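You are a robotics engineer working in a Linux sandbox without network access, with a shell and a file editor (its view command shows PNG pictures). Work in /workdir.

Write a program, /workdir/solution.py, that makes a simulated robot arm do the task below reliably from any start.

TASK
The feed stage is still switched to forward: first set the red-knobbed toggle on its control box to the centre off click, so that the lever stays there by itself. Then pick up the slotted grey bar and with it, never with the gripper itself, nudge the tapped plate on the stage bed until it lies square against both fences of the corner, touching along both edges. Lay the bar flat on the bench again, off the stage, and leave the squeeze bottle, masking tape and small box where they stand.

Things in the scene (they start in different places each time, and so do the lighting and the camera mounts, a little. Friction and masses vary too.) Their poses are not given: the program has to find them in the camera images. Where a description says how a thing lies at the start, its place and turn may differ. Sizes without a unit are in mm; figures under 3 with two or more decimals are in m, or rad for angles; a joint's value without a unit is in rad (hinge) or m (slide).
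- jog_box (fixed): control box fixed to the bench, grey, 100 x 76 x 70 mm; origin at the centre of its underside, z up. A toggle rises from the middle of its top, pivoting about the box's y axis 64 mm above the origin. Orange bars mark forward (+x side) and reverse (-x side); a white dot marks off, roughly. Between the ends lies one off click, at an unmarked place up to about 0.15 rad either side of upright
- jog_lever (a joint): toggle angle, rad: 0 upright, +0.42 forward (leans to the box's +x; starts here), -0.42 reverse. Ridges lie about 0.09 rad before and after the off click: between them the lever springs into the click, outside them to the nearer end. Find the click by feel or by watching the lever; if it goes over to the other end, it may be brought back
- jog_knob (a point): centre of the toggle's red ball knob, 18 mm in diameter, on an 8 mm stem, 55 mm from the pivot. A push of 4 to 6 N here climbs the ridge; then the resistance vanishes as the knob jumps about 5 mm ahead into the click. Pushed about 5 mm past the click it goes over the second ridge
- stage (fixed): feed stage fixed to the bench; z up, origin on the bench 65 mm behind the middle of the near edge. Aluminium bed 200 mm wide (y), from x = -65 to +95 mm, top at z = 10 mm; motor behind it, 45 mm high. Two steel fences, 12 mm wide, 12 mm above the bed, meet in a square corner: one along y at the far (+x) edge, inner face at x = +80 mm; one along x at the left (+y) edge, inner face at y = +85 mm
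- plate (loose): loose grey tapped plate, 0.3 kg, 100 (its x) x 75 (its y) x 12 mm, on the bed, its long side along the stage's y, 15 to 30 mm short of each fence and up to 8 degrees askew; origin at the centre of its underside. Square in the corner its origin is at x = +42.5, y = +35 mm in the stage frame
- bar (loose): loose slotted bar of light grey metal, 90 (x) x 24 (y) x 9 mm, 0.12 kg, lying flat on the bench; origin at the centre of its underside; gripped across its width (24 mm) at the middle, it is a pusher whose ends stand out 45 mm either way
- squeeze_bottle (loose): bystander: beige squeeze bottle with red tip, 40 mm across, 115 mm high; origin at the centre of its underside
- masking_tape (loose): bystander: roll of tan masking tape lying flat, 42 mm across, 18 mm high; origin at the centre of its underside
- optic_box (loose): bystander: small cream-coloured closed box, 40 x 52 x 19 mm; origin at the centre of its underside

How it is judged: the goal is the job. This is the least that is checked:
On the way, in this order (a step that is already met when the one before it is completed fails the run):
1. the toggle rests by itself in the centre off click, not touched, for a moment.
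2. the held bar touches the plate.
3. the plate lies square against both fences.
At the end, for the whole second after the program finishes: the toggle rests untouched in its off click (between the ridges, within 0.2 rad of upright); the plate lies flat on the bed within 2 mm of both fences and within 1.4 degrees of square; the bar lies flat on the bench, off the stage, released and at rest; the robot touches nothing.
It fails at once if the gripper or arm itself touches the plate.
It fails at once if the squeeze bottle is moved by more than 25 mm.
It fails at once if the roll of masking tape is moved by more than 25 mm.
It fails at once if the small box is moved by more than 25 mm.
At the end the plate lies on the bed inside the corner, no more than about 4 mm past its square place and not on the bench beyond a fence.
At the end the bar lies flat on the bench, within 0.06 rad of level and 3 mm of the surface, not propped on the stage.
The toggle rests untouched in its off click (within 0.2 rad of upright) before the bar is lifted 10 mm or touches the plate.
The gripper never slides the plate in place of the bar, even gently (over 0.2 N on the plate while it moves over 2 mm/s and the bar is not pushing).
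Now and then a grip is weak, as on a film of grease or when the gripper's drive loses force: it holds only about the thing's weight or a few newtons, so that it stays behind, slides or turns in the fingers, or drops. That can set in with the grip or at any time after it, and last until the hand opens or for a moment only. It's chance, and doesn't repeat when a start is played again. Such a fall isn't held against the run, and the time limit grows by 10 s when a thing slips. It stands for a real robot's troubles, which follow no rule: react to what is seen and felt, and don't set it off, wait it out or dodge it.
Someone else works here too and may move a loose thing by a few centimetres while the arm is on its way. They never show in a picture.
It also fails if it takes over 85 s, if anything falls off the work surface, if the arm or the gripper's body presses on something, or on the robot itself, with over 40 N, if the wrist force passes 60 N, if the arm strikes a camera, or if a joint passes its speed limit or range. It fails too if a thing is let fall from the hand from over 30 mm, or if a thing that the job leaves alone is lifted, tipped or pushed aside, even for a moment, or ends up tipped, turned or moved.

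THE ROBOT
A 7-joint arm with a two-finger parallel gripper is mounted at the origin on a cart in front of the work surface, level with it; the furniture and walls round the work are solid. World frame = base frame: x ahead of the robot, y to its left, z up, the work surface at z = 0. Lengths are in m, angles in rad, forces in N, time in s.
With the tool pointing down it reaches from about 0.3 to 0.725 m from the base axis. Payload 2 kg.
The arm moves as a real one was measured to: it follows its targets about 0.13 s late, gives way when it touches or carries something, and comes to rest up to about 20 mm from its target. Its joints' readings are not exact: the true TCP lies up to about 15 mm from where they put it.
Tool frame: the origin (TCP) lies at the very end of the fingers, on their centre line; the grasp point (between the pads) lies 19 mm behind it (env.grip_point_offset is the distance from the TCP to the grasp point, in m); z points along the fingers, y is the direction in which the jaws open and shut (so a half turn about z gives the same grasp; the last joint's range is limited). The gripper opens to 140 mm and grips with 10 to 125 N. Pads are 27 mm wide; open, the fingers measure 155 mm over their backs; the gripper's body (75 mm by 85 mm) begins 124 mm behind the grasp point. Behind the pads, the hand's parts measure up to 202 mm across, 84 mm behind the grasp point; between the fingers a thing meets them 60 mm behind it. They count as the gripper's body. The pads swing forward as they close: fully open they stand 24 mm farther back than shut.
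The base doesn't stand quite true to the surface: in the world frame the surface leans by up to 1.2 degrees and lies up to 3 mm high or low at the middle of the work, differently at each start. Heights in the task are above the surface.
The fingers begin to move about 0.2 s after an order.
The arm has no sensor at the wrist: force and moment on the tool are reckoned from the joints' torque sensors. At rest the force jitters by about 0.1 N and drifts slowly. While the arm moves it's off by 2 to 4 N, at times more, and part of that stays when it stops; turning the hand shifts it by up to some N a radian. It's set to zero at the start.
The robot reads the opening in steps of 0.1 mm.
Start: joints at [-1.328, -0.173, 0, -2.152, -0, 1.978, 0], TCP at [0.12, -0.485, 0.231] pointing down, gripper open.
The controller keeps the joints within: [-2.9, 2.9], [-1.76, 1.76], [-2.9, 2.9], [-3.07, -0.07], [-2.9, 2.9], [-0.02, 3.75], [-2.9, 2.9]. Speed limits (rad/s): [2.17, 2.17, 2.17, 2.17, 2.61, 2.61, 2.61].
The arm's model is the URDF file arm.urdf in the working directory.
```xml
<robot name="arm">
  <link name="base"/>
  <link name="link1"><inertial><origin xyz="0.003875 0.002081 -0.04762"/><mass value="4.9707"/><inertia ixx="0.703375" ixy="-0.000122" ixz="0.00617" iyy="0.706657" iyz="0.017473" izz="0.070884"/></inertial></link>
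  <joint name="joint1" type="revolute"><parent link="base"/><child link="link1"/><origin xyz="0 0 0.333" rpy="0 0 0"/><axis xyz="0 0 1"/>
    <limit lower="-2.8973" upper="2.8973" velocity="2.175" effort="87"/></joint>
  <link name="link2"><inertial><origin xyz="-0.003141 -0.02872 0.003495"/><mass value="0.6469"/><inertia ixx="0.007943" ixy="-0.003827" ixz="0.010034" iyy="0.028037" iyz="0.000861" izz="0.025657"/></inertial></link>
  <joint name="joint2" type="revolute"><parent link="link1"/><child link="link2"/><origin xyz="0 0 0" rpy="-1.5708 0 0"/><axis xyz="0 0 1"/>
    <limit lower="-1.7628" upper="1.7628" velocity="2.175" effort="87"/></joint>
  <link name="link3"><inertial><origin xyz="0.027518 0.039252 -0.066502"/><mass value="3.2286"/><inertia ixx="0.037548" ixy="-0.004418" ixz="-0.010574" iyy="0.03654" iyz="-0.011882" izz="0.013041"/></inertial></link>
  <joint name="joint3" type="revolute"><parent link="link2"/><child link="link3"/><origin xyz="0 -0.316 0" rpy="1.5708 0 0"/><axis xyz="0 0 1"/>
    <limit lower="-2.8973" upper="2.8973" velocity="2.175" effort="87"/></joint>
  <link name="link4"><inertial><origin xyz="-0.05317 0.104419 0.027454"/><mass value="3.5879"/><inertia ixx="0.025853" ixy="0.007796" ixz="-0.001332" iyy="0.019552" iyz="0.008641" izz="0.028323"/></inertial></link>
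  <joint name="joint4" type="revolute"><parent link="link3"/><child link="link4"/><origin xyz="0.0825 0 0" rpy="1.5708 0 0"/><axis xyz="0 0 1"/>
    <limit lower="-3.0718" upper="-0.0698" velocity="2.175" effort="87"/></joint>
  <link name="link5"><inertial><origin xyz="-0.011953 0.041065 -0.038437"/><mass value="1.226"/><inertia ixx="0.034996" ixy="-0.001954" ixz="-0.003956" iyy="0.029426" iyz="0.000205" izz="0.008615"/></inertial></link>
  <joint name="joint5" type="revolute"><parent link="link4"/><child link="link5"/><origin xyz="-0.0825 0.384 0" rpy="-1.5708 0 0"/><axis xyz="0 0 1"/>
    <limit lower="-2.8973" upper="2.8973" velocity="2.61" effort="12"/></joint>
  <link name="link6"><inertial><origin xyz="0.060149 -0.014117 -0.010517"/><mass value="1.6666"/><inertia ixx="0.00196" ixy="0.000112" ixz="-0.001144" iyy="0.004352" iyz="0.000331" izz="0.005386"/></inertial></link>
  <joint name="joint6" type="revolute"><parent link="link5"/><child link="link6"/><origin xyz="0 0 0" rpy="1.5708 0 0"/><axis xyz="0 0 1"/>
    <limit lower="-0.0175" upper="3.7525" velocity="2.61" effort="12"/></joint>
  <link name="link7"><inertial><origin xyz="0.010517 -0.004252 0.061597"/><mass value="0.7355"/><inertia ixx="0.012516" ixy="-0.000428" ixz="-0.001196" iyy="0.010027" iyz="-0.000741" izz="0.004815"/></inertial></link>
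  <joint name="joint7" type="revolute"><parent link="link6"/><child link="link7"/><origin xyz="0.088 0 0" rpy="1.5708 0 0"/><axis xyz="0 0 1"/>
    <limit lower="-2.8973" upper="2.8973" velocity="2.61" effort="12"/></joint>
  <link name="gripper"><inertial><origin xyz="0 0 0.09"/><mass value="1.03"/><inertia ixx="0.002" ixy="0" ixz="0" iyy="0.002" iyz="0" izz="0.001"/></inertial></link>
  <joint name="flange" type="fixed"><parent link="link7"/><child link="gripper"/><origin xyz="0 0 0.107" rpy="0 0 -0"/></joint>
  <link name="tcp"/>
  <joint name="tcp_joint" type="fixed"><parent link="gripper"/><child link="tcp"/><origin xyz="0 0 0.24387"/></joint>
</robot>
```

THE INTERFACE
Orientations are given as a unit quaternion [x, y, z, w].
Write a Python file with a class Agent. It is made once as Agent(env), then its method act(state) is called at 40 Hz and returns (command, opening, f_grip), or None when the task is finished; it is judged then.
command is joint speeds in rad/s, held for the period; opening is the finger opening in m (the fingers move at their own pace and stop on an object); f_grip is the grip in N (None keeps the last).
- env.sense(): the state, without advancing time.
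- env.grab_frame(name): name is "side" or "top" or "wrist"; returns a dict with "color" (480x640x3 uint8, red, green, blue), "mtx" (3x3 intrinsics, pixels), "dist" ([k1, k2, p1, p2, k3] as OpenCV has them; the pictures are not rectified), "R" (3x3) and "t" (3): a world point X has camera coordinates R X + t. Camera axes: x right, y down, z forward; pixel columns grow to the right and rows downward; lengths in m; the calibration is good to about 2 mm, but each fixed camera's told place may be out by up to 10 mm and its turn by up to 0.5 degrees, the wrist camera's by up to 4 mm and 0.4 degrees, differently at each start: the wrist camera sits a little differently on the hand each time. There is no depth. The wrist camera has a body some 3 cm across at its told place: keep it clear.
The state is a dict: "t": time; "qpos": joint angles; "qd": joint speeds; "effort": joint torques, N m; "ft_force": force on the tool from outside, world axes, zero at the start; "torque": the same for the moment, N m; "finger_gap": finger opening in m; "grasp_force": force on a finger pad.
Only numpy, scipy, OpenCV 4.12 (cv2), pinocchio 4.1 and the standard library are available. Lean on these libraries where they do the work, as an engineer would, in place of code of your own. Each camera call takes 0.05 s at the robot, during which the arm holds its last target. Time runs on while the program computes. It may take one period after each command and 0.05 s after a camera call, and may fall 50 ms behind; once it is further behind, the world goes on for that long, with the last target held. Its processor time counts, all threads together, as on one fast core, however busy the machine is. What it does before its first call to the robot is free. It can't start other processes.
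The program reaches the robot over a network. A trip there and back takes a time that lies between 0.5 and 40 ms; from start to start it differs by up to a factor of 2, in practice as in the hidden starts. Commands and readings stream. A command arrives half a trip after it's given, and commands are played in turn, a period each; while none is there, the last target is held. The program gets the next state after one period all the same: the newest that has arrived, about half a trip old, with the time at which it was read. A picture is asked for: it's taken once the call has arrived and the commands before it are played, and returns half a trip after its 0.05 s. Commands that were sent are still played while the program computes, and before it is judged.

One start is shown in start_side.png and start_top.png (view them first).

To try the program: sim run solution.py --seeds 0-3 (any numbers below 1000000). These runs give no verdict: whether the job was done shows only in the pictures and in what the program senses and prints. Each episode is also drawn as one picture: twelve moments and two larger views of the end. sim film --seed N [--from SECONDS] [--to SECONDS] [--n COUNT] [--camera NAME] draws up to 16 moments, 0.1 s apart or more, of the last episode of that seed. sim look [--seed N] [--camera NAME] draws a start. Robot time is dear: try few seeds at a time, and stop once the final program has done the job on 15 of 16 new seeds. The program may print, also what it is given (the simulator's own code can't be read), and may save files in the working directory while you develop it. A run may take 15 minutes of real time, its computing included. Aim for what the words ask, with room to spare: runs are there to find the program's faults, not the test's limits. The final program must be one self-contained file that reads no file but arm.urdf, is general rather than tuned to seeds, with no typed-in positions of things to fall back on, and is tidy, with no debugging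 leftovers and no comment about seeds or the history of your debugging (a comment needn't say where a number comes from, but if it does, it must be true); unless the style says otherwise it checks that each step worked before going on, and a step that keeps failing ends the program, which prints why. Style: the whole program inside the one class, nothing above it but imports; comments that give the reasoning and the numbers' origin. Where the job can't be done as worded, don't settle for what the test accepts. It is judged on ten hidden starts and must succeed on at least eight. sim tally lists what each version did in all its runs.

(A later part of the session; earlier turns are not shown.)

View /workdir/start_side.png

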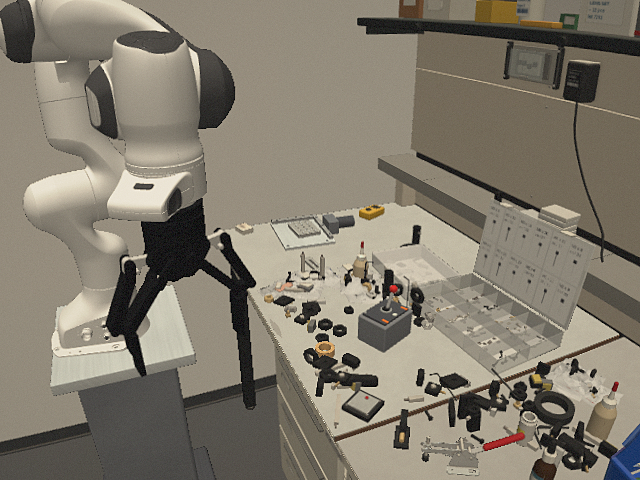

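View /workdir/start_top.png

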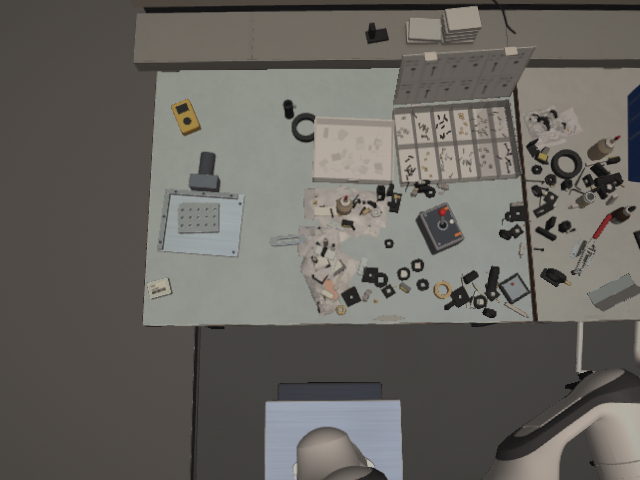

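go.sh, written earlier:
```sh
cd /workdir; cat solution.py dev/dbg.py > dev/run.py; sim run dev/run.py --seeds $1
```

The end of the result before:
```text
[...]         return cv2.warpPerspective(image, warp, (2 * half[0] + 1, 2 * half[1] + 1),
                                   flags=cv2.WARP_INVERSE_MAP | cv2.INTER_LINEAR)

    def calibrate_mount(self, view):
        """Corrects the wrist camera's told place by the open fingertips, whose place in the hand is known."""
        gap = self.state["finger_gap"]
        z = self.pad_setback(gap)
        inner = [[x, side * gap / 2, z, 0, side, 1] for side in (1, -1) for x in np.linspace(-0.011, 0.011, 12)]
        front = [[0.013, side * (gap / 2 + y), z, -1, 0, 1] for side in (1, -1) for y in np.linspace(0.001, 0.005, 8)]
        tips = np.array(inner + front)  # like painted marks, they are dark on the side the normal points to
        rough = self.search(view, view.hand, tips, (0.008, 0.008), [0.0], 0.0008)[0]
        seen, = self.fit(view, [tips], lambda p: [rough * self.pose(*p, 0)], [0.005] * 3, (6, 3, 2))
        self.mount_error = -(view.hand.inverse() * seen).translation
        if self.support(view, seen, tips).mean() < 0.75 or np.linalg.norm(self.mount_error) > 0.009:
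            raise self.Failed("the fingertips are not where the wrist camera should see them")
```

```bash
cd /workdir && cp solution.py dev/v3.py && cat dev/go.sh && ls dev && cat dev/fl.py && cat dev/tl.py && sim look --seed 1022 --camera top
```

View /workdir/pics/film_62_1017.png

```text
cd /workdir; cat solution.py dev/dbg.py > dev/run.py; sim run dev/run.py --seeds $1
a1.py
a2.py
a3.py
a4.py
armsim.py
bias.py
calib_looks.py
calib_looks2.py
data
dbg.py
dbg1.py
fl.py
go.sh
goi.sh
inj.py
looks
o1.txt
o2.txt
o3.txt
o4.txt
o5.txt
o6.txt
ov.py
part1.py
plot.py
probe1.py
run.py
run1.py
runi.py
show.py
show2.py
t_all.py
t_bar.py
t_bar2.py
t_cal.py
t_top.py
t_top2.py
tl.py
tops.pkl
tops2.pkl
tune.py
tune2.py
v1.py
v2.py
v3.py
vis.py
import sys,pickle,glob,numpy as np,cv2
sys.path[:0]=['dev','.']; from solution import Agent
a=Agent(None); W=1500; ims=[]
for tag in sys.argv[1:]:
    log,fr,tr,calls=pickle.load(open(f'dev/data/r_{tag}.pkl','rb')); tr=np.array(tr)
    im=np.full((220,W,3),255,np.uint8); X=lambda x:(0.5-x)/0.8*W
    for x in np.arange(-.3,.5,.05): cv2.line(im,(int(X(x)),0),(int(X(x)),220),(220,)*3); cv2.putText(im,'%.2f'%x,(int(X(x)),215),0,.4,(0,0,0))
    for f in range(0,9,2): cv2.line(im,(0,180-20*f),(W,180-20*f),(220,)*3)
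    cv2.polylines(im,[np.c_[X(tr[:,1]),180-20*tr[:,2]].astype(np.int32)],False,(200,0,0)); cv2.polylines(im,[np.c_[X(tr[:,1]),180-2*tr[:,3]].astype(np.int32)],False,(0,160,0))
    an=[(v.n,round(v.t,1),round(float(t.angle),3)) for v in fr[2:] if (t:=a.find_toggle(v,0.003))]
    print(tag,an); cv2.putText(im,tag,(5,15),0,.5,(0,0,0)); ims.append(im)
    for n,t,x in an[1:3]: cv2.line(im,(int(X(np.sin(x))),0),(int(X(np.sin(x))),220),(0,0,255))
cv2.imwrite('pics/p.png',np.vstack(ims))
import sys,pickle,numpy as np
sys.path.insert(0,'dev'); from plot import plot
log,fr,tr,calls=pickle.load(open('dev/data/r_%s.pkl'%sys.argv[1],'rb')); t0,t1=float(sys.argv[2]),float(sys.argv[3])
log=[l for l in log if t0<=l['t']<=t1]; g=lambda k:np.array([l[k] for l in log]); t=g('t')
e=g('p')[2:]-g('ref')[:-2,:3]
P=[('err mm',t[2:],np.clip(e*1e3,-8,8)),('z',t,np.minimum(np.c_[g('p')[:,2],g('ref')[:,2]]*1e3,60)),('F',t,g('ft_force')),('gap/grip',t,np.c_[np.minimum(g('finger_gap')*1e3,60),g('grasp_force')])]
tr=np.array([r for r in tr if t0<=r[0]<=t1])
if len(tr): P+=[('angle',tr[:,0],tr[:,1]),('load, v/10',tr[:,0],tr[:,2:]/[1,10])]
plot(P)
picture: /workdir/pics/look_148.png
```

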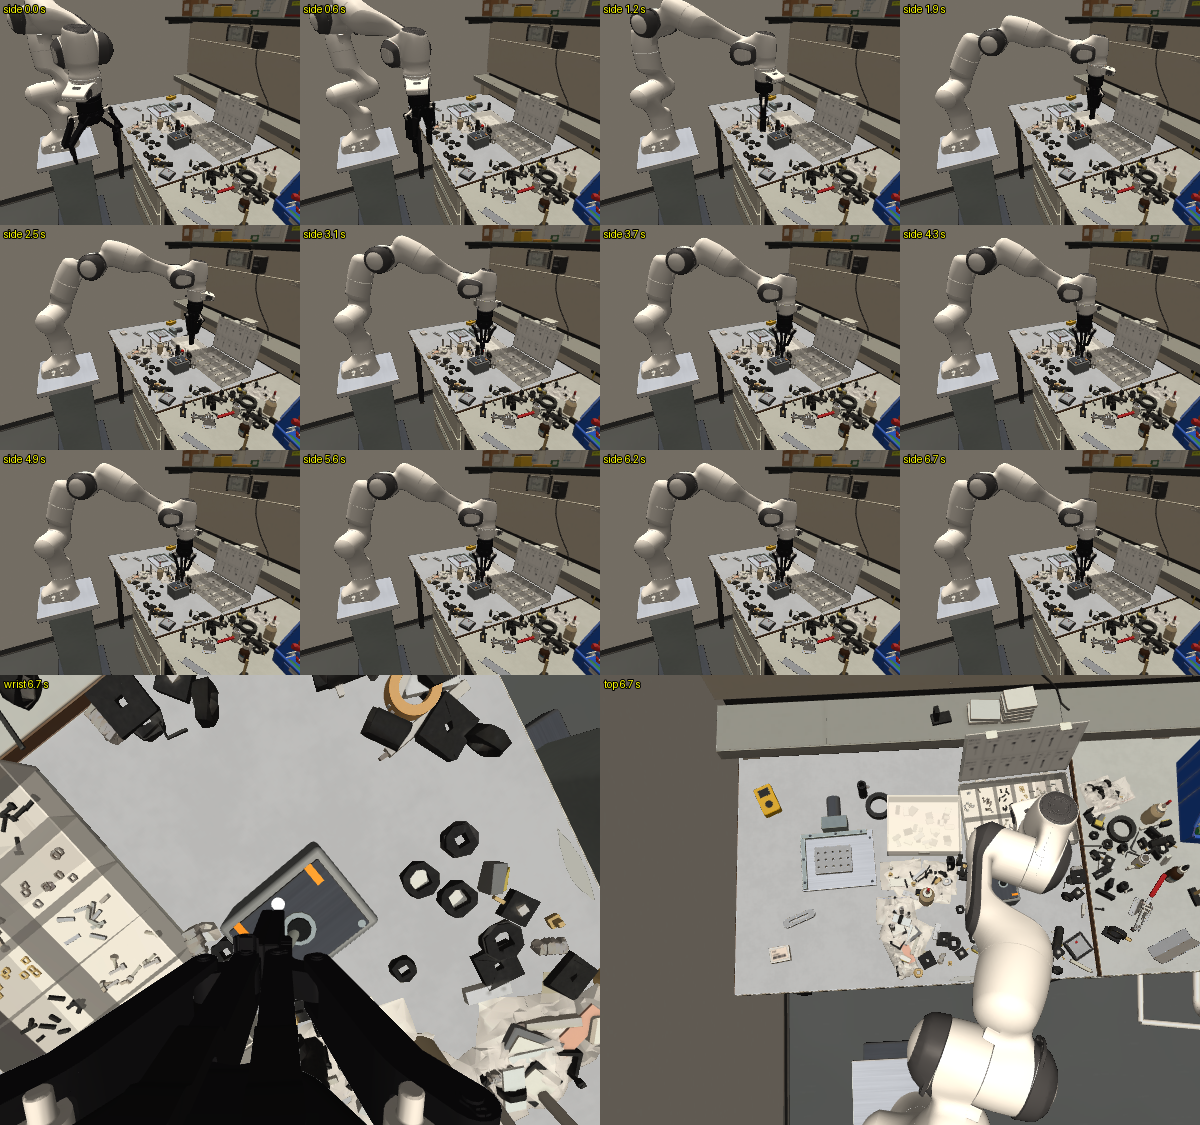

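```bash
cd /workdir && cat dev/dbg.py dev/ov.py dev/t_top2.py dev/t_all.py; bash dev/go.sh 1017; ls -t dev/data | head -3
```

View /workdir/pics/look_148.png

```text

import pickle,os,time,copy
Base=Agent
class Agent(Base):
    def __init__(s,env):
        s.log=[]; s.frames=[]; s.trace=[]; s.calls=[]; s.tag='x'; np.set_printoptions(precision=1,suppress=True,linewidth=150); super().__init__(env)
    def p(s,*a): print('%.1f'%s.state['t'],*a)
    def act(s,st):
        try: r=super().act(st)
        except Exception:
            import traceback; print(traceback.format_exc()); r=None
        s.log.append(dict(st,qt=s.target.copy(),ref=s.ref.copy(),p=s.hand().translation.copy()))
        if r is None or st['t']>84.5 and not hasattr(s,'dumped'):
            s.dumped=1
            for v in s.frames: v.slopes=None
            pickle.dump((s.log,s.frames,s.trace,s.calls),open(f'dev/data/r_{s.tag}.pkl','wb'))
        return r
    def grab(s,n):
        v=super().grab(n); s.frames.append(v); v.t=s.state['t']; v.n=len(s.frames)-1; return v
    def find_plate_from_top(s,v):
        r=super().find_plate_from_top(v); s.tag='%d_%d'%tuple(r.translation[:2]*1000); print('tag',s.tag); return r
    def calibrate_mount(s,*a):
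        super().calibrate_mount(*a); s.p('mount',s.mount_error*1e3)
    def watch_toggle(s,v,b):
        r=super().watch_toggle(v,b); s.p('toggle',r.box.translation*1e3,'%.3f'%r.angle); return r
    def flick(s,box,side,passed):
        g=super().flick(box,side,passed); f0=s.force(); xs=[]
        while True:
            try: next(g)
            except StopIteration as e: s.p('flick click %.3f'%e.value,'farthest %.3f'%(side*min(side*np.array(xs)))); return e.value
            ahead=-side*box.rotation[:,0]; x=(s.apply(box.inverse(),s.hand().translation)[0]-side*.0225)/.055; xs.append(x)
            s.trace.append((s.state['t'],x,(f0-s.force())@ahead,1e3*ahead@s.jacobian(s.q,s.tcp)[:3]@s.state['qd'])); yield
    def measure_stage(s,v,*a,**k):
        c=['stage',v.n,s.stage.copy(),s.plate.copy(),a,k]; s.calls.append(c)
        try: return super().measure_stage(v,*a,**k)
        finally: c+=[s.stage.copy(),s.plate.copy()]; s.p('stage',v.n,s.stage.translation*1e3,'gaps',s.gaps().ravel()*1e3,'q',100*np.array([s.support(v,s.stage,s.stage_edges).mean(),s.support(v,s.plate,s.plate_edges).mean()]))
    def find_bar(s,v,near,reach):
        s.scores=[]; r=super().find_bar(v,near,reach); s.calls.append(['bar',v.n,s.stage.copy(),s.plate.copy(),near.copy(),reach,r])
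        s.p('bar',v.n,r and (r.translation*1e3,round(float(s.yaw_of(r)),2)),sorted(s.scores)[::-1][:4]); return r
    def measure_hold(s,v,*a):
        c=['hold',v.n,s.held.copy(),a]; s.calls.append(c)
        try: return super().measure_hold(v,*a)
        finally: c.append(s.held); s.p('   hold',v.n,s.held.translation*1e3,'sup %.2f'%s.support(v,v.hand*s.held,s.bar_edges[s.bar_edges[:,0]>.022]).mean(),'gap %.1f F %.0f'%(s.state['finger_gap']*1e3,s.state['grasp_force']))
    def touch_down(s,*a):
        r=yield from super().touch_down(*a); s.p('touch %.1f expected %.1f'%(r*1e3,s.on_floor(s.ref[:3])[2]*1e3)); return r
    def stroke(s,d,l,last):
        p=s.hand().translation.copy(); r=yield from super().stroke(d,l,last); s.p('stroke %.1f went %.1f'%(l*1e3,(s.hand().translation-p)@d*1e3),last,r,'tip z %.1f'%(1e3*s.apply(s.stage.inverse()*s.hand()*s.held,[.045,0,0])[2]-10)); return r
    def push_slant(s,ax):
        r=super().push_slant(ax)
        if r: s.p('slant',r)
        return r
    def bar_likeness(s,v,p,e):
        r=super().bar_likeness(v,p,e); s.scores.append(round(float(r*(len(e)/(s.bar_edges[:,0]>0).sum())**.5),2)); return r
    def choose_grasp(s,b):
        g=super().choose_grasp(b)
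        if not g.central or g.over_plate: s.p('grasp',(b.inverse()*g.place).translation*1e3,g.turn,g.over_plate)
        return g
import sys; sys.path.insert(0,'dev')
from vis import *
log,fr,tr,calls=pickle.load(open('dev/data/r_%s.pkl'%sys.argv[1],'rb')); a=Agent(None); ims=[]
for n in map(int,sys.argv[2:]):
    v=fr[n]; parts=[]
    for c in calls:
        if c[1]!=n: continue
        if c[0]=='stage': parts+=[(c[-2],a.stage_edges),(c[-1],a.plate_edges)]
        if c[0]=='bar' and c[-1] is not None: parts+=[(c[-1],a.bar_edges)]
        if c[0]=='hold': parts+=[(v.hand*c[-1],a.bar_edges[a.bar_edges[:,0]>.022])]
    im=draw(a,v,parts)[:720,140:1100]; cv2.putText(im,'%d t=%.1f'%(n,v.t),(10,30),0,1,(0,255,255),2); ims.append(im)
sheet(ims,2)
import sys; sys.path.insert(0,'dev')
from vis import *
from t_bar import variant
T=pickle.load(open('dev/tops2.pkl','rb')); T.update(pickle.load(open('dev/tops.pkl','rb')))
class E:
    def grab_frame(s,n): return s.f
a=variant(("        if best[0] < 6:","        self.count = best[0]\n        if best[0] < 0:")); a.env=e=E(); rows=[]
for i,f in T.items():
    e.f=f; v=a.grab('top'); tg=a.find_toggle(v,0); p=a.find_plate_from_top(v); c=a.count
    _,red=a.colour_spots(v,'red',.107,10,200); red=red[(abs(red[:,1])<.25)&(red[:,0]<.8)]
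    u=a.project(v,p.translation).astype(int); v.image[u[1]-30:u[1]+30,u[0]-30:u[0]+30]=128; a.find_plate_from_top(v)
    if tg is None or len(red)!=1 or c<12 or abs(tg.angle-.45)>.12: print(i,tg and round(tg.angle,2),red.round(3).tolist(),c,a.count)
    if tg and len(red): rows.append([i,c,a.count,*p.translation[:2],*tg.box.translation[:2],a.yaw_of(tg.box),np.linalg.norm((red-p.translation)[:,:2],axis=1).min(),np.linalg.norm(tg.box.translation-p.translation),np.linalg.norm((red-tg.box.translation)[:,:2],axis=1).min(),np.linalg.norm(p.translation)])
rows=np.array(rows); print('seed count clutter px py bx by byaw bottle-plate box-plate bottle-box r'); print(rows.min(0),rows.max(0),rows[rows.argmin(0),0],rows[rows.argmax(0),0],sep='\n')
import sys,glob,importlib; sys.path[:0]=['dev','.']
from vis import *
from multiprocessing import Pool
import pinocchio as pin
A=importlib.import_module(sys.argv[1]).Agent
def one(fn):
    a=A(None); log,fr,tr,calls=pickle.load(open(fn,'rb')); tag=fn[11:-4]; out=[]; st=[]
    lk=a.bar_likeness; nh=(a.bar_edges[:,0]>0).sum(); rec=[]
    def wrap(v,p,e):
        r=lk(v,p,e); rec.append((r*(len(e)/nh)**(.5 if sys.argv[1]=='solution' else 1),p.copy())); return r
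    a.bar_likeness=wrap
    cs=[c for c in calls if c[0]=='bar']
    for k,c in enumerate(cs):
        a.stage,a.plate=c[2],c[3]; t=next((d[-1] for d in cs[k:] if d[-1] is not None),None)
        if tag=='627_327': t=a.pose(.515,.062,0,1.3)
        rec.clear(); b=a.find_bar(fr[c[1]],c[4],c[5]); near=lambda p:np.linalg.norm((p.translation-t.translation)[:2])<(.03 if tag=='627_327' else .015)
        true=max([r for r,p in rec if near(p)],default=-1); ok=b is not None and near(b)
        # false scores: whole survey area, early exit disabled, real bar's neighbourhood left out
        a.bar_likeness=lambda v,p,e:min(wrap(v,p,e),.2); rec.clear(); a.find_bar(fr[c[1]],fr[c[1]].camera.translation+[.04,0,0],(.2,.3)); a.bar_likeness=wrap
        far=[(r,a.stage_clearance(p)<0) for r,p in rec if np.linalg.norm((p.translation-t.translation)[:2])>.05]
        out.append((tag,c[1],ok,b is None,true,max([r for r,s in far if not s],default=-1),max([r for r,s in far if s],default=-1)))
    if sys.argv[1]=='solution':
      for c in calls:
        if c[0]!='stage' or len(c)<8: continue
        a.stage,a.plate=c[2],c[3]
        if tag=='609_237' and c[1]==11: a.stage,a.plate=keep
        try: a.measure_stage(fr[c[1]],*c[4],**c[5]); err=''
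        except Exception as e: err='FAIL'
        keep=a.stage,a.plate
        st.append((tag,c[1],err,c[5].get('required',True),1e3*np.linalg.norm(a.stage.translation-c[-2].translation),a.support(fr[c[1]],a.stage,a.screw_edges).mean(),(a.gaps().ravel()*1e3).round(1)))
    return out,st
if __name__=='__main__':
    R=Pool(4).map(one,sorted(glob.glob('dev/data/r_*.pkl'))); B=sum([r[0] for r in R],[]); S=sum([r[1] for r in R],[])
    f=lambda rows,k:[(r[0],r[1],round(float(r[k]),2)) for r in rows]
    print(len(B),'bar views; not ok:',[(r[0],r[1],'none' if r[3] else 'WRONG',round(float(r[4]),2)) for r in B if not r[2]])
    print('lowest true',f(sorted([r for r in B if r[2]],key=lambda r:r[4])[:6],4))
    print('false bench',f(sorted(B,key=lambda r:-r[5])[:5],5)); print('false stage',f(sorted(B,key=lambda r:-r[6])[:5],6))
    if S:
        print(len(S),'stage views; changed/failed:',[r for r in S if r[2] or r[4]>1.5]); print('fewest screws',f(sorted([r for r in S if r[3]],key=lambda r:r[5])[:6],5))
seed 1017: ran (6.75 s)
  peaks (forces smoothed over 0.04 s; joint_speed as a share of its limit): {'wrist_N': 15.79, 'joint_speed': 0.76}
  printed:
    0.0 mount [-2.7  2.   2. ]
    tag 681_181
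    2.2 toggle [ 617.1 -230.7   -1. ] -0.408
    Stopped at 5.5 s: something other than the lever blocks the fingers.
seed 1017 drawn, picture: /workdir/pics/film_63_1017.png
1 run
r_681_181.pkl
r_627_327.pkl
r_609_237.pkl
```

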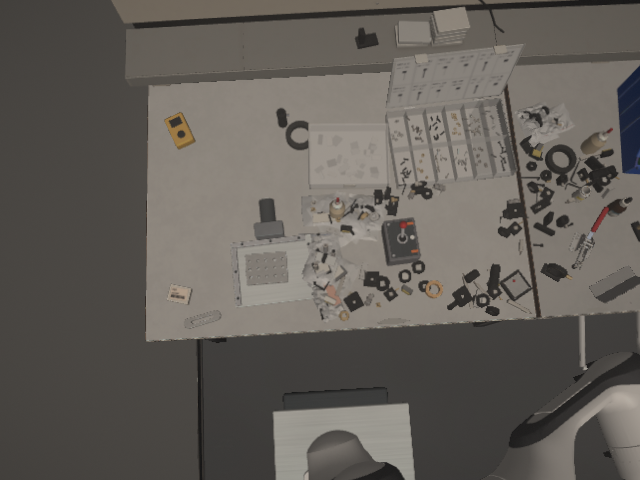

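```bash
cd /workdir && cat dev/vis.py dev/t_top.py dev/probe1.py | head -90; ls dev/looks | head -5; ls dev/looks | wc -l; python - <<'E'
import sys; sys.path.insert(0,'dev')
from vis import *
log,fr,tr,calls=pickle.load(open('dev/data/r_681_181.pkl','rb')); a=Agent(None)
ims=[]
for v in fr[1:3]:
    im=cv2.resize(v.image[:,:,::-1],None,fx=1.5,fy=1.5)
    for c,z,lo,hi,col in (('orange',.072,20,240,(0,255,0)),('red',.116,130,500,(255,0,0))):
        px,w=a.colour_spots(v,c,z,lo,hi); print(c,px.round(0).tolist(),w.round(3).tolist())
        for p in px: cv2.circle(im,tuple((p*1.5).astype(int)),10,col,1)
    t=a.find_toggle(v,0); print(t.box.translation,a.yaw_of(t.box),t.angle); ims.append(im)
cv2.imwrite('pics/m.png',np.hstack(ims))
E
```

View /workdir/pics/m.png

```text
import sys,pickle,time; sys.path[:0]=['dev','.']
import numpy as np,cv2
from solution import Agent
np.set_printoptions(precision=4,suppress=True,linewidth=170)
def draw(a,v,parts,k=2):
    im=cv2.resize(v.image[...,::-1],None,fx=k,fy=k,interpolation=cv2.INTER_CUBIC)
    for pose,e in parts:
        ok=a.support(v,pose,e); px=a.project(v,a.apply(pose,e[:,:3]))
        for p,o in zip(px,ok):
            if abs(p).max()<2000: cv2.circle(im,tuple(np.round((p+.5)*k-.5).astype(int).tolist()),1,(0,200,0) if o else (0,0,255),-1)
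    return im
def sheet(ims,n=3,fn='pics/m.png',s=1):
    ims=list(ims)
    while len(ims)%n: ims.append(ims[0]*0)
    cv2.imwrite(fn,cv2.resize(np.vstack([np.hstack(ims[i:i+n]) for i in range(0,len(ims),n)]),None,fx=s,fy=s,interpolation=cv2.INTER_AREA))
def rel(a): 
    r=a.stage.inverse()*a.plate; import pinocchio as pin
    return np.r_[a.stage.translation,pin.rpy.matrixToRpy(a.stage.rotation)],np.r_[r.translation[:2],a.yaw_of(r)]
if __name__=='__main__':
    a=Agent(None); fr=pickle.load(open('dev/data/p2_606_230.pkl','rb'))[1]
    for v in fr: v.slopes=None
    g=a.pose(.606,.23,.008,.06); a.stage,a.plate=g*a.pose(-.02,-.0125,0,0),g; ims=[]
    for i in range(5,12):
        v=fr[i]; t=time.time(); a.measure_stage(v,first=i==5,required=False); t1=time.time()-t; print(i,round(t1,3),*rel(a),np.round(a.quality,2))
        t=time.time(); b=a.find_bar(v,v.camera.translation+[.05,0,0],(.23,.33)) if i==5 else a.find_bar(v,np.array([.44,.08,0]),(.11,.11)); print('   ',round(time.time()-t,3),b and (b.translation,a.yaw_of(b)),sorted(a.scores,key=lambda s:-s[1])[:4])
        ims.append(draw(a,v,[(a.stage,a.stage_edges),(a.plate,a.plate_edges)]+([(b,a.bar_edges)] if b else []))[:720])
    sheet([ims[i] for i in (0,1,5,6)],2,s=.78)
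import sys,pickle,time; sys.path.insert(0,'dev')
import numpy as np,cv2
from part1 import Agent
T=pickle.load(open('dev/tops.pkl','rb'))
class E:
    def grab_frame(s,n): return s.f
Agent.do_job=lambda s:None
e=E(); a=Agent(e)
for i,f in T.items():
    e.f=f; t=time.time(); v=a.grab('top'); tg=a.find_toggle(v); c,p=a.find_plate_from_top(v); t=time.time()-t
    _,red=a.sized_spots(v,'red',.107,10,200); red=red[(abs(red[:,1])<.2)&(red[:,0]<.8)]
    print(i,f'{t:.2f}',None if tg is None else np.round([*tg.box.translation,a.yaw_of(tg.box),tg.angle],3),round(c,1),np.round([*p.translation[:2],a.yaw_of(p)],3),np.round(red[:,:2],3).tolist(),np.round(np.linalg.norm((red-p.translation)[:,:2],axis=1),3))
import numpy as np, pinocchio as pin, pickle, time, os
class Agent:
    DT=0.025
    def __init__(s,env):
        s.env=env
        s.m=pin.buildModelFromUrdf('arm.urdf'); s.d=s.m.createData(); s.f=s.m.getFrameId('tcp')
        s.g=s.run(); s.open=0.14; s.fg=None; s.log=[]; s.frames=[]
        print([a for a in dir(env) if not a.startswith('_')], env.grip_point_offset)
    def fk(s,q):
        pin.framesForwardKinematics(s.m,s.d,q); M=s.d.oMf[s.f]; return M.translation.copy(),M.rotation.copy()
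    def ik(s,p,R,q):
        q=q.copy()
        for i in range(30):
            p0,R0=s.fk(q); e=np.r_[p-p0,pin.log3(R@R0.T)]
            if np.linalg.norm(e)<1e-6: break
            J=pin.computeFrameJacobian(s.m,s.d,q,s.f,pin.LOCAL_WORLD_ALIGNED)
            J=np.vstack([J,[0,0,1,0,0,0,0]]); e=np.r_[e,-q[2]]
            q+=np.linalg.solve(J.T@J+1e-5*np.eye(7),J.T@e)
        return q
    def Rd(s,yaw):
        c,n=np.cos(yaw),np.sin(yaw); return np.array([[c,n,0],[n,-c,0],[0,0,-1.]])
    def act(s,st):
        s.st=st
        if not hasattr(s,'qt'): s.qt=np.array(st['qpos'])
        s.log.append(dict(st,qt=s.qt.copy()))
        try: q=next(s.g)
        except StopIteration:
            pickle.dump((s.log,s.frames),open(f'dev/data/p1_{time.time():.0f}_{os.getpid()}.pkl','wb')); return None
        v=(q-s.qt)/s.DT; s.qt=q.copy()
        return v,s.open,s.fg
    def wait(s,T):
        for i in range(int(T/s.DT)): yield s.qt
    def move(s,p,yaw,T):
        p0,R0=s.fk(s.qt); y0=np.arctan2(R0[1,0],R0[0,0]); n=int(T/s.DT)
        for i in range(1,n+1):
            u=i/n; u=u**3*(10-15*u+6*u*u)
            yield s.ik(p0+(np.array(p)-p0)*u,s.Rd(y0+(yaw-y0)*u),s.qt)
    def snap(s,n):
        f=s.env.grab_frame(n); f['name']=n; f['q']=np.array(s.st['qpos']); f['gap']=s.st['finger_gap']; s.frames.append(f)
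        p,R=s.fk(f['q']); pt,Rt=s.fk(s.qt)
        print(n,round(s.st['t'],2),'err mm',np.round((p-pt)*1e3,1),np.round(pin.log3(R@Rt.T),4),'F',np.round(s.st['ft_force'],1))
        return f
    def run(s):
        np.set_printoptions(precision=4,suppress=True,linewidth=150)
        print(s.fk(s.qt))
        for n in ['top','side','wrist']:
            f=s.snap(n); print(f['mtx'],f['dist'],f['R'],-f['R'].T@f['t'])
        p,R=s.fk(f['q']); print('cam in tool',R.T@f['R'].T,R.T@(-f['R'].T@f['t']-p))
        yield s.qt
        yield from s.move([0.45,-0.2,0.22],0,2.5); yield from s.wait(0.6); s.snap('wrist')
        s.open=0.0
top_10.png
top_11.png
top_12.png
top_13.png
top_14.png
140
orange [[443.0, 204.0], [448.0, 232.0], [404.0, 294.0], [484.0, 302.0]] [[0.617, -0.282, 0.072], [0.549, -0.287, 0.072], [0.409, -0.172, 0.072], [0.384, -0.351, 0.072]]
red [[437.0, 205.0]] [[0.603, -0.257, 0.116]]
[ 0.581  -0.2602 -0.0005] 0.08885695213816808 0.44289084601993256
orange [[39.0, 55.0], [277.0, 89.0], [59.0, 102.0], [50.0, 193.0], [489.0, 184.0], [281.0, 181.0], [563.0, 184.0], [397.0, 217.0], [607.0, 223.0], [408.0, 228.0], [346.0, 232.0], [3.0, 292.0], [315.0, 287.0], [63.0, 376.0]] [[0.541, -0.458, 0.072], [0.549, -0.28, 0.072], [0.573, -0.445, 0.072], [0.645, -0.457, 0.072], [0.607, -0.106, 0.072], [0.619, -0.272, 0.072], [0.601, -0.047, 0.072], [0.64, -0.176, 0.072], [0.629, -0.004, 0.072], [0.648, -0.166, 0.072], [0.656, -0.216, 0.072], [0.734, -0.503, 0.072], [0.706, -0.238, 0.072], [0.81, -0.457, 0.072]]
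red [[613.0, 131.0], [311.0, 169.0]] [[0.562, -0.049, 0.116], [0.604, -0.249, 0.116]]
[ 0.6171 -0.2307 -0.001 ] 0.9829196593226638 -0.40747460637889865
```

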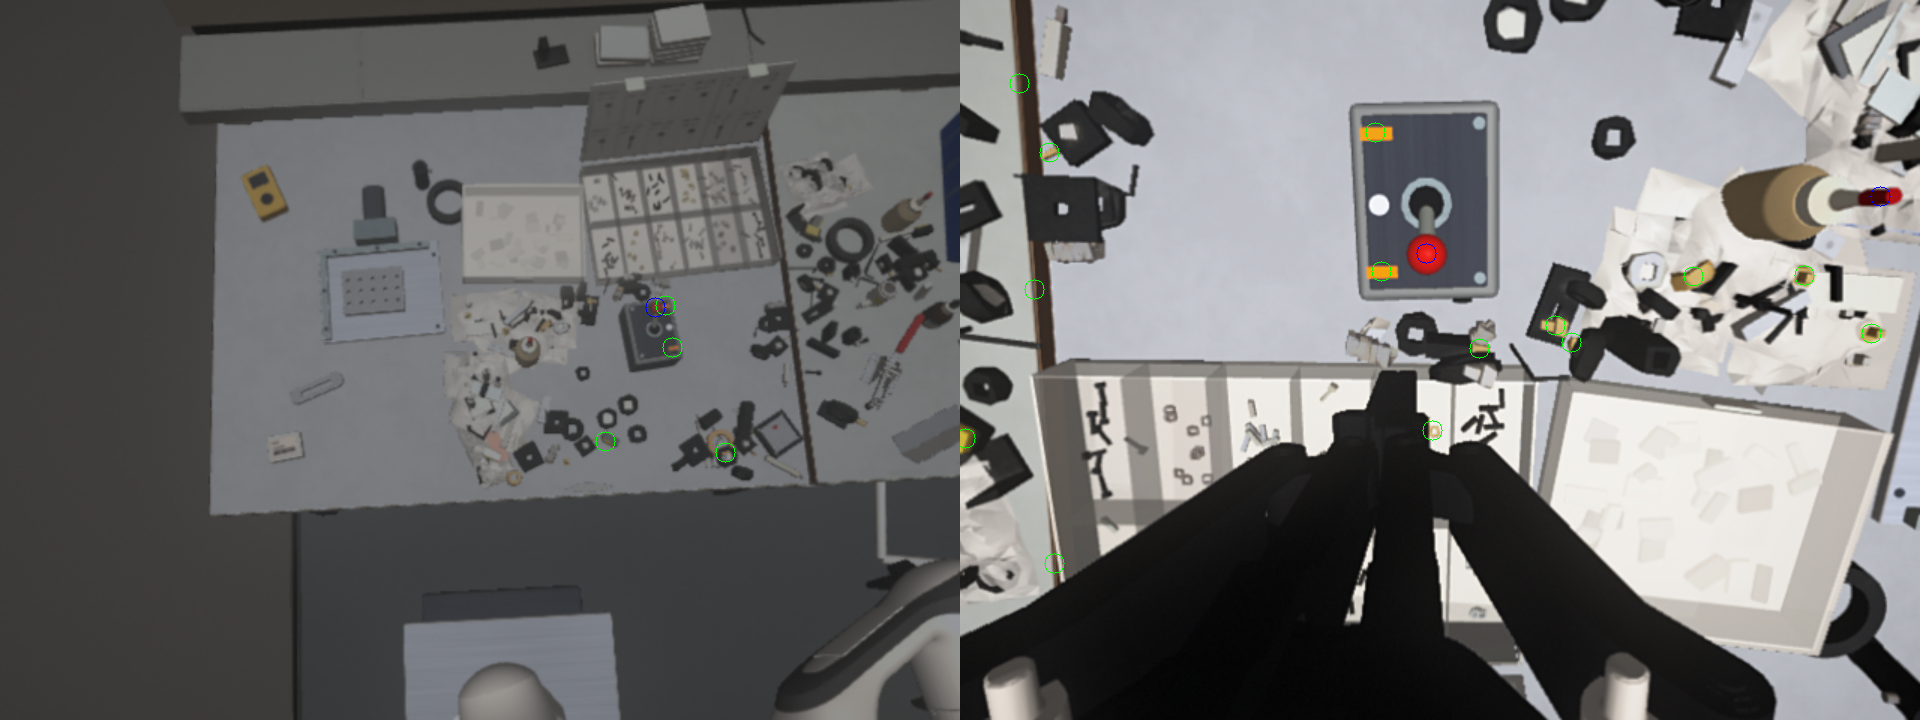

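```bash
cd /workdir && cat dev/t_bar.py | head -20; cat > dev/grabtop.py <<'E'
import pickle,os,time
class Agent:
    def __init__(s,env): s.env=env
    def act(s,st):
        f={n:s.env.grab_frame(n) for n in ('top','side','wrist')}; f['state']=st
        pickle.dump(f,open('dev/data/g_%d_%d.pkl'%(time.time()*1000,os.getpid()),'wb')); return None
E
sim run dev/grabtop.py --seeds 1022; ls dev/data/g_*; python - <<'E'
import pickle,numpy as np
for n in ('tops','tops2'):
    T=pickle.load(open(f'dev/{n}.pkl','rb')); print(n,len(T),list(T)[:12]); 
    for k in list(T)[:3]: f=T[k]; print(k,f['mtx'][0],f['dist'],-f['R'].T@f['t'],f['color'].mean())
E
```

```text
import sys,glob; sys.path.insert(0,'dev')
from vis import *
import pinocchio as pin, inspect, solution
src=open('solution.py').read()
def variant(*subs):
    s=src
    for x,y in subs: assert x in s,x; s=s.replace(x,y)
    ns={}; exec(s,ns); return ns['Agent'](None)
D=[]
a=Agent(None)
for fn in sorted(glob.glob('dev/data/r_*.pkl')):
    log,fr,tr,calls=pickle.load(open(fn,'rb')); cs=[c for c in calls if c[0]=='bar']
    for k,c in enumerate(cs):
        t=next((d[-1] for d in cs[k:] if d[-1] is not None),None)
        if t is not None: D.append((fn[11:-4],c[1],fr[c[1]],c[2],c[4],c[5],t))
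def ev(a,step=.0016,blank=.004,n=40):
    half=a.bar_edges[a.bar_edges[:,0]>0]; ranks=[]; t0=time.time()
    for tag,i,v,st,near,reach,t in D:
        if reach[0]<.15: continue
        c=a.search(v,pin.SE3(st.rotation,np.r_[near[:2],st.translation[2]]),half,reach,np.arange(n)*2*np.pi/n,step,count=40,blank=blank)
seed 1022: ran (1.45 s)
  peaks (forces smoothed over 0.04 s; joint_speed as a share of its limit): {'wrist_N': 0.07, 'joint_speed': 0.0}
1 run
dev/data/g_1799230775671_5072.pkl
tops 46 [1, 2, 3, 4, 5, 6, 7, 8, 9, 10, 11, 12]
1 [578.62587046   0.         321.87921785] [-0.03816164  0.          0.          0.          0.        ] [0.26659283 0.03252171 1.3760483 ] 97.97058159722222
2 [578.62587046   0.         321.87921785] [-0.03816164  0.          0.          0.          0.        ] [0.2766199  0.02264321 1.41103326] 100.22130425347223
3 [578.62587046   0.         321.87921785] [-0.03816164  0.          0.          0.          0.        ] [0.57209073 0.04193432 1.44038266] 98.9809396701389
tops2 100 [200, 201, 202, 203, 204, 205, 206, 207, 208, 209, 210, 211]
200 [578.62587046   0.         321.87921785] [-0.03816164  0.          0.          0.          0.        ] [0.40035614 0.01780145 1.42565843] 101.277890625
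201 [578.62587046   0.         321.87921785] [-0.03816164  0.          0.          0.          0.        ] [0.25384822 0.04347251 1.41715555] 98.64984375
202 [578.62587046   0.         321.87921785] [-0.03816164  0.          0.          0.          0.        ] [0.29964764 0.03059295 1.39798199] 92.98412543402777
```

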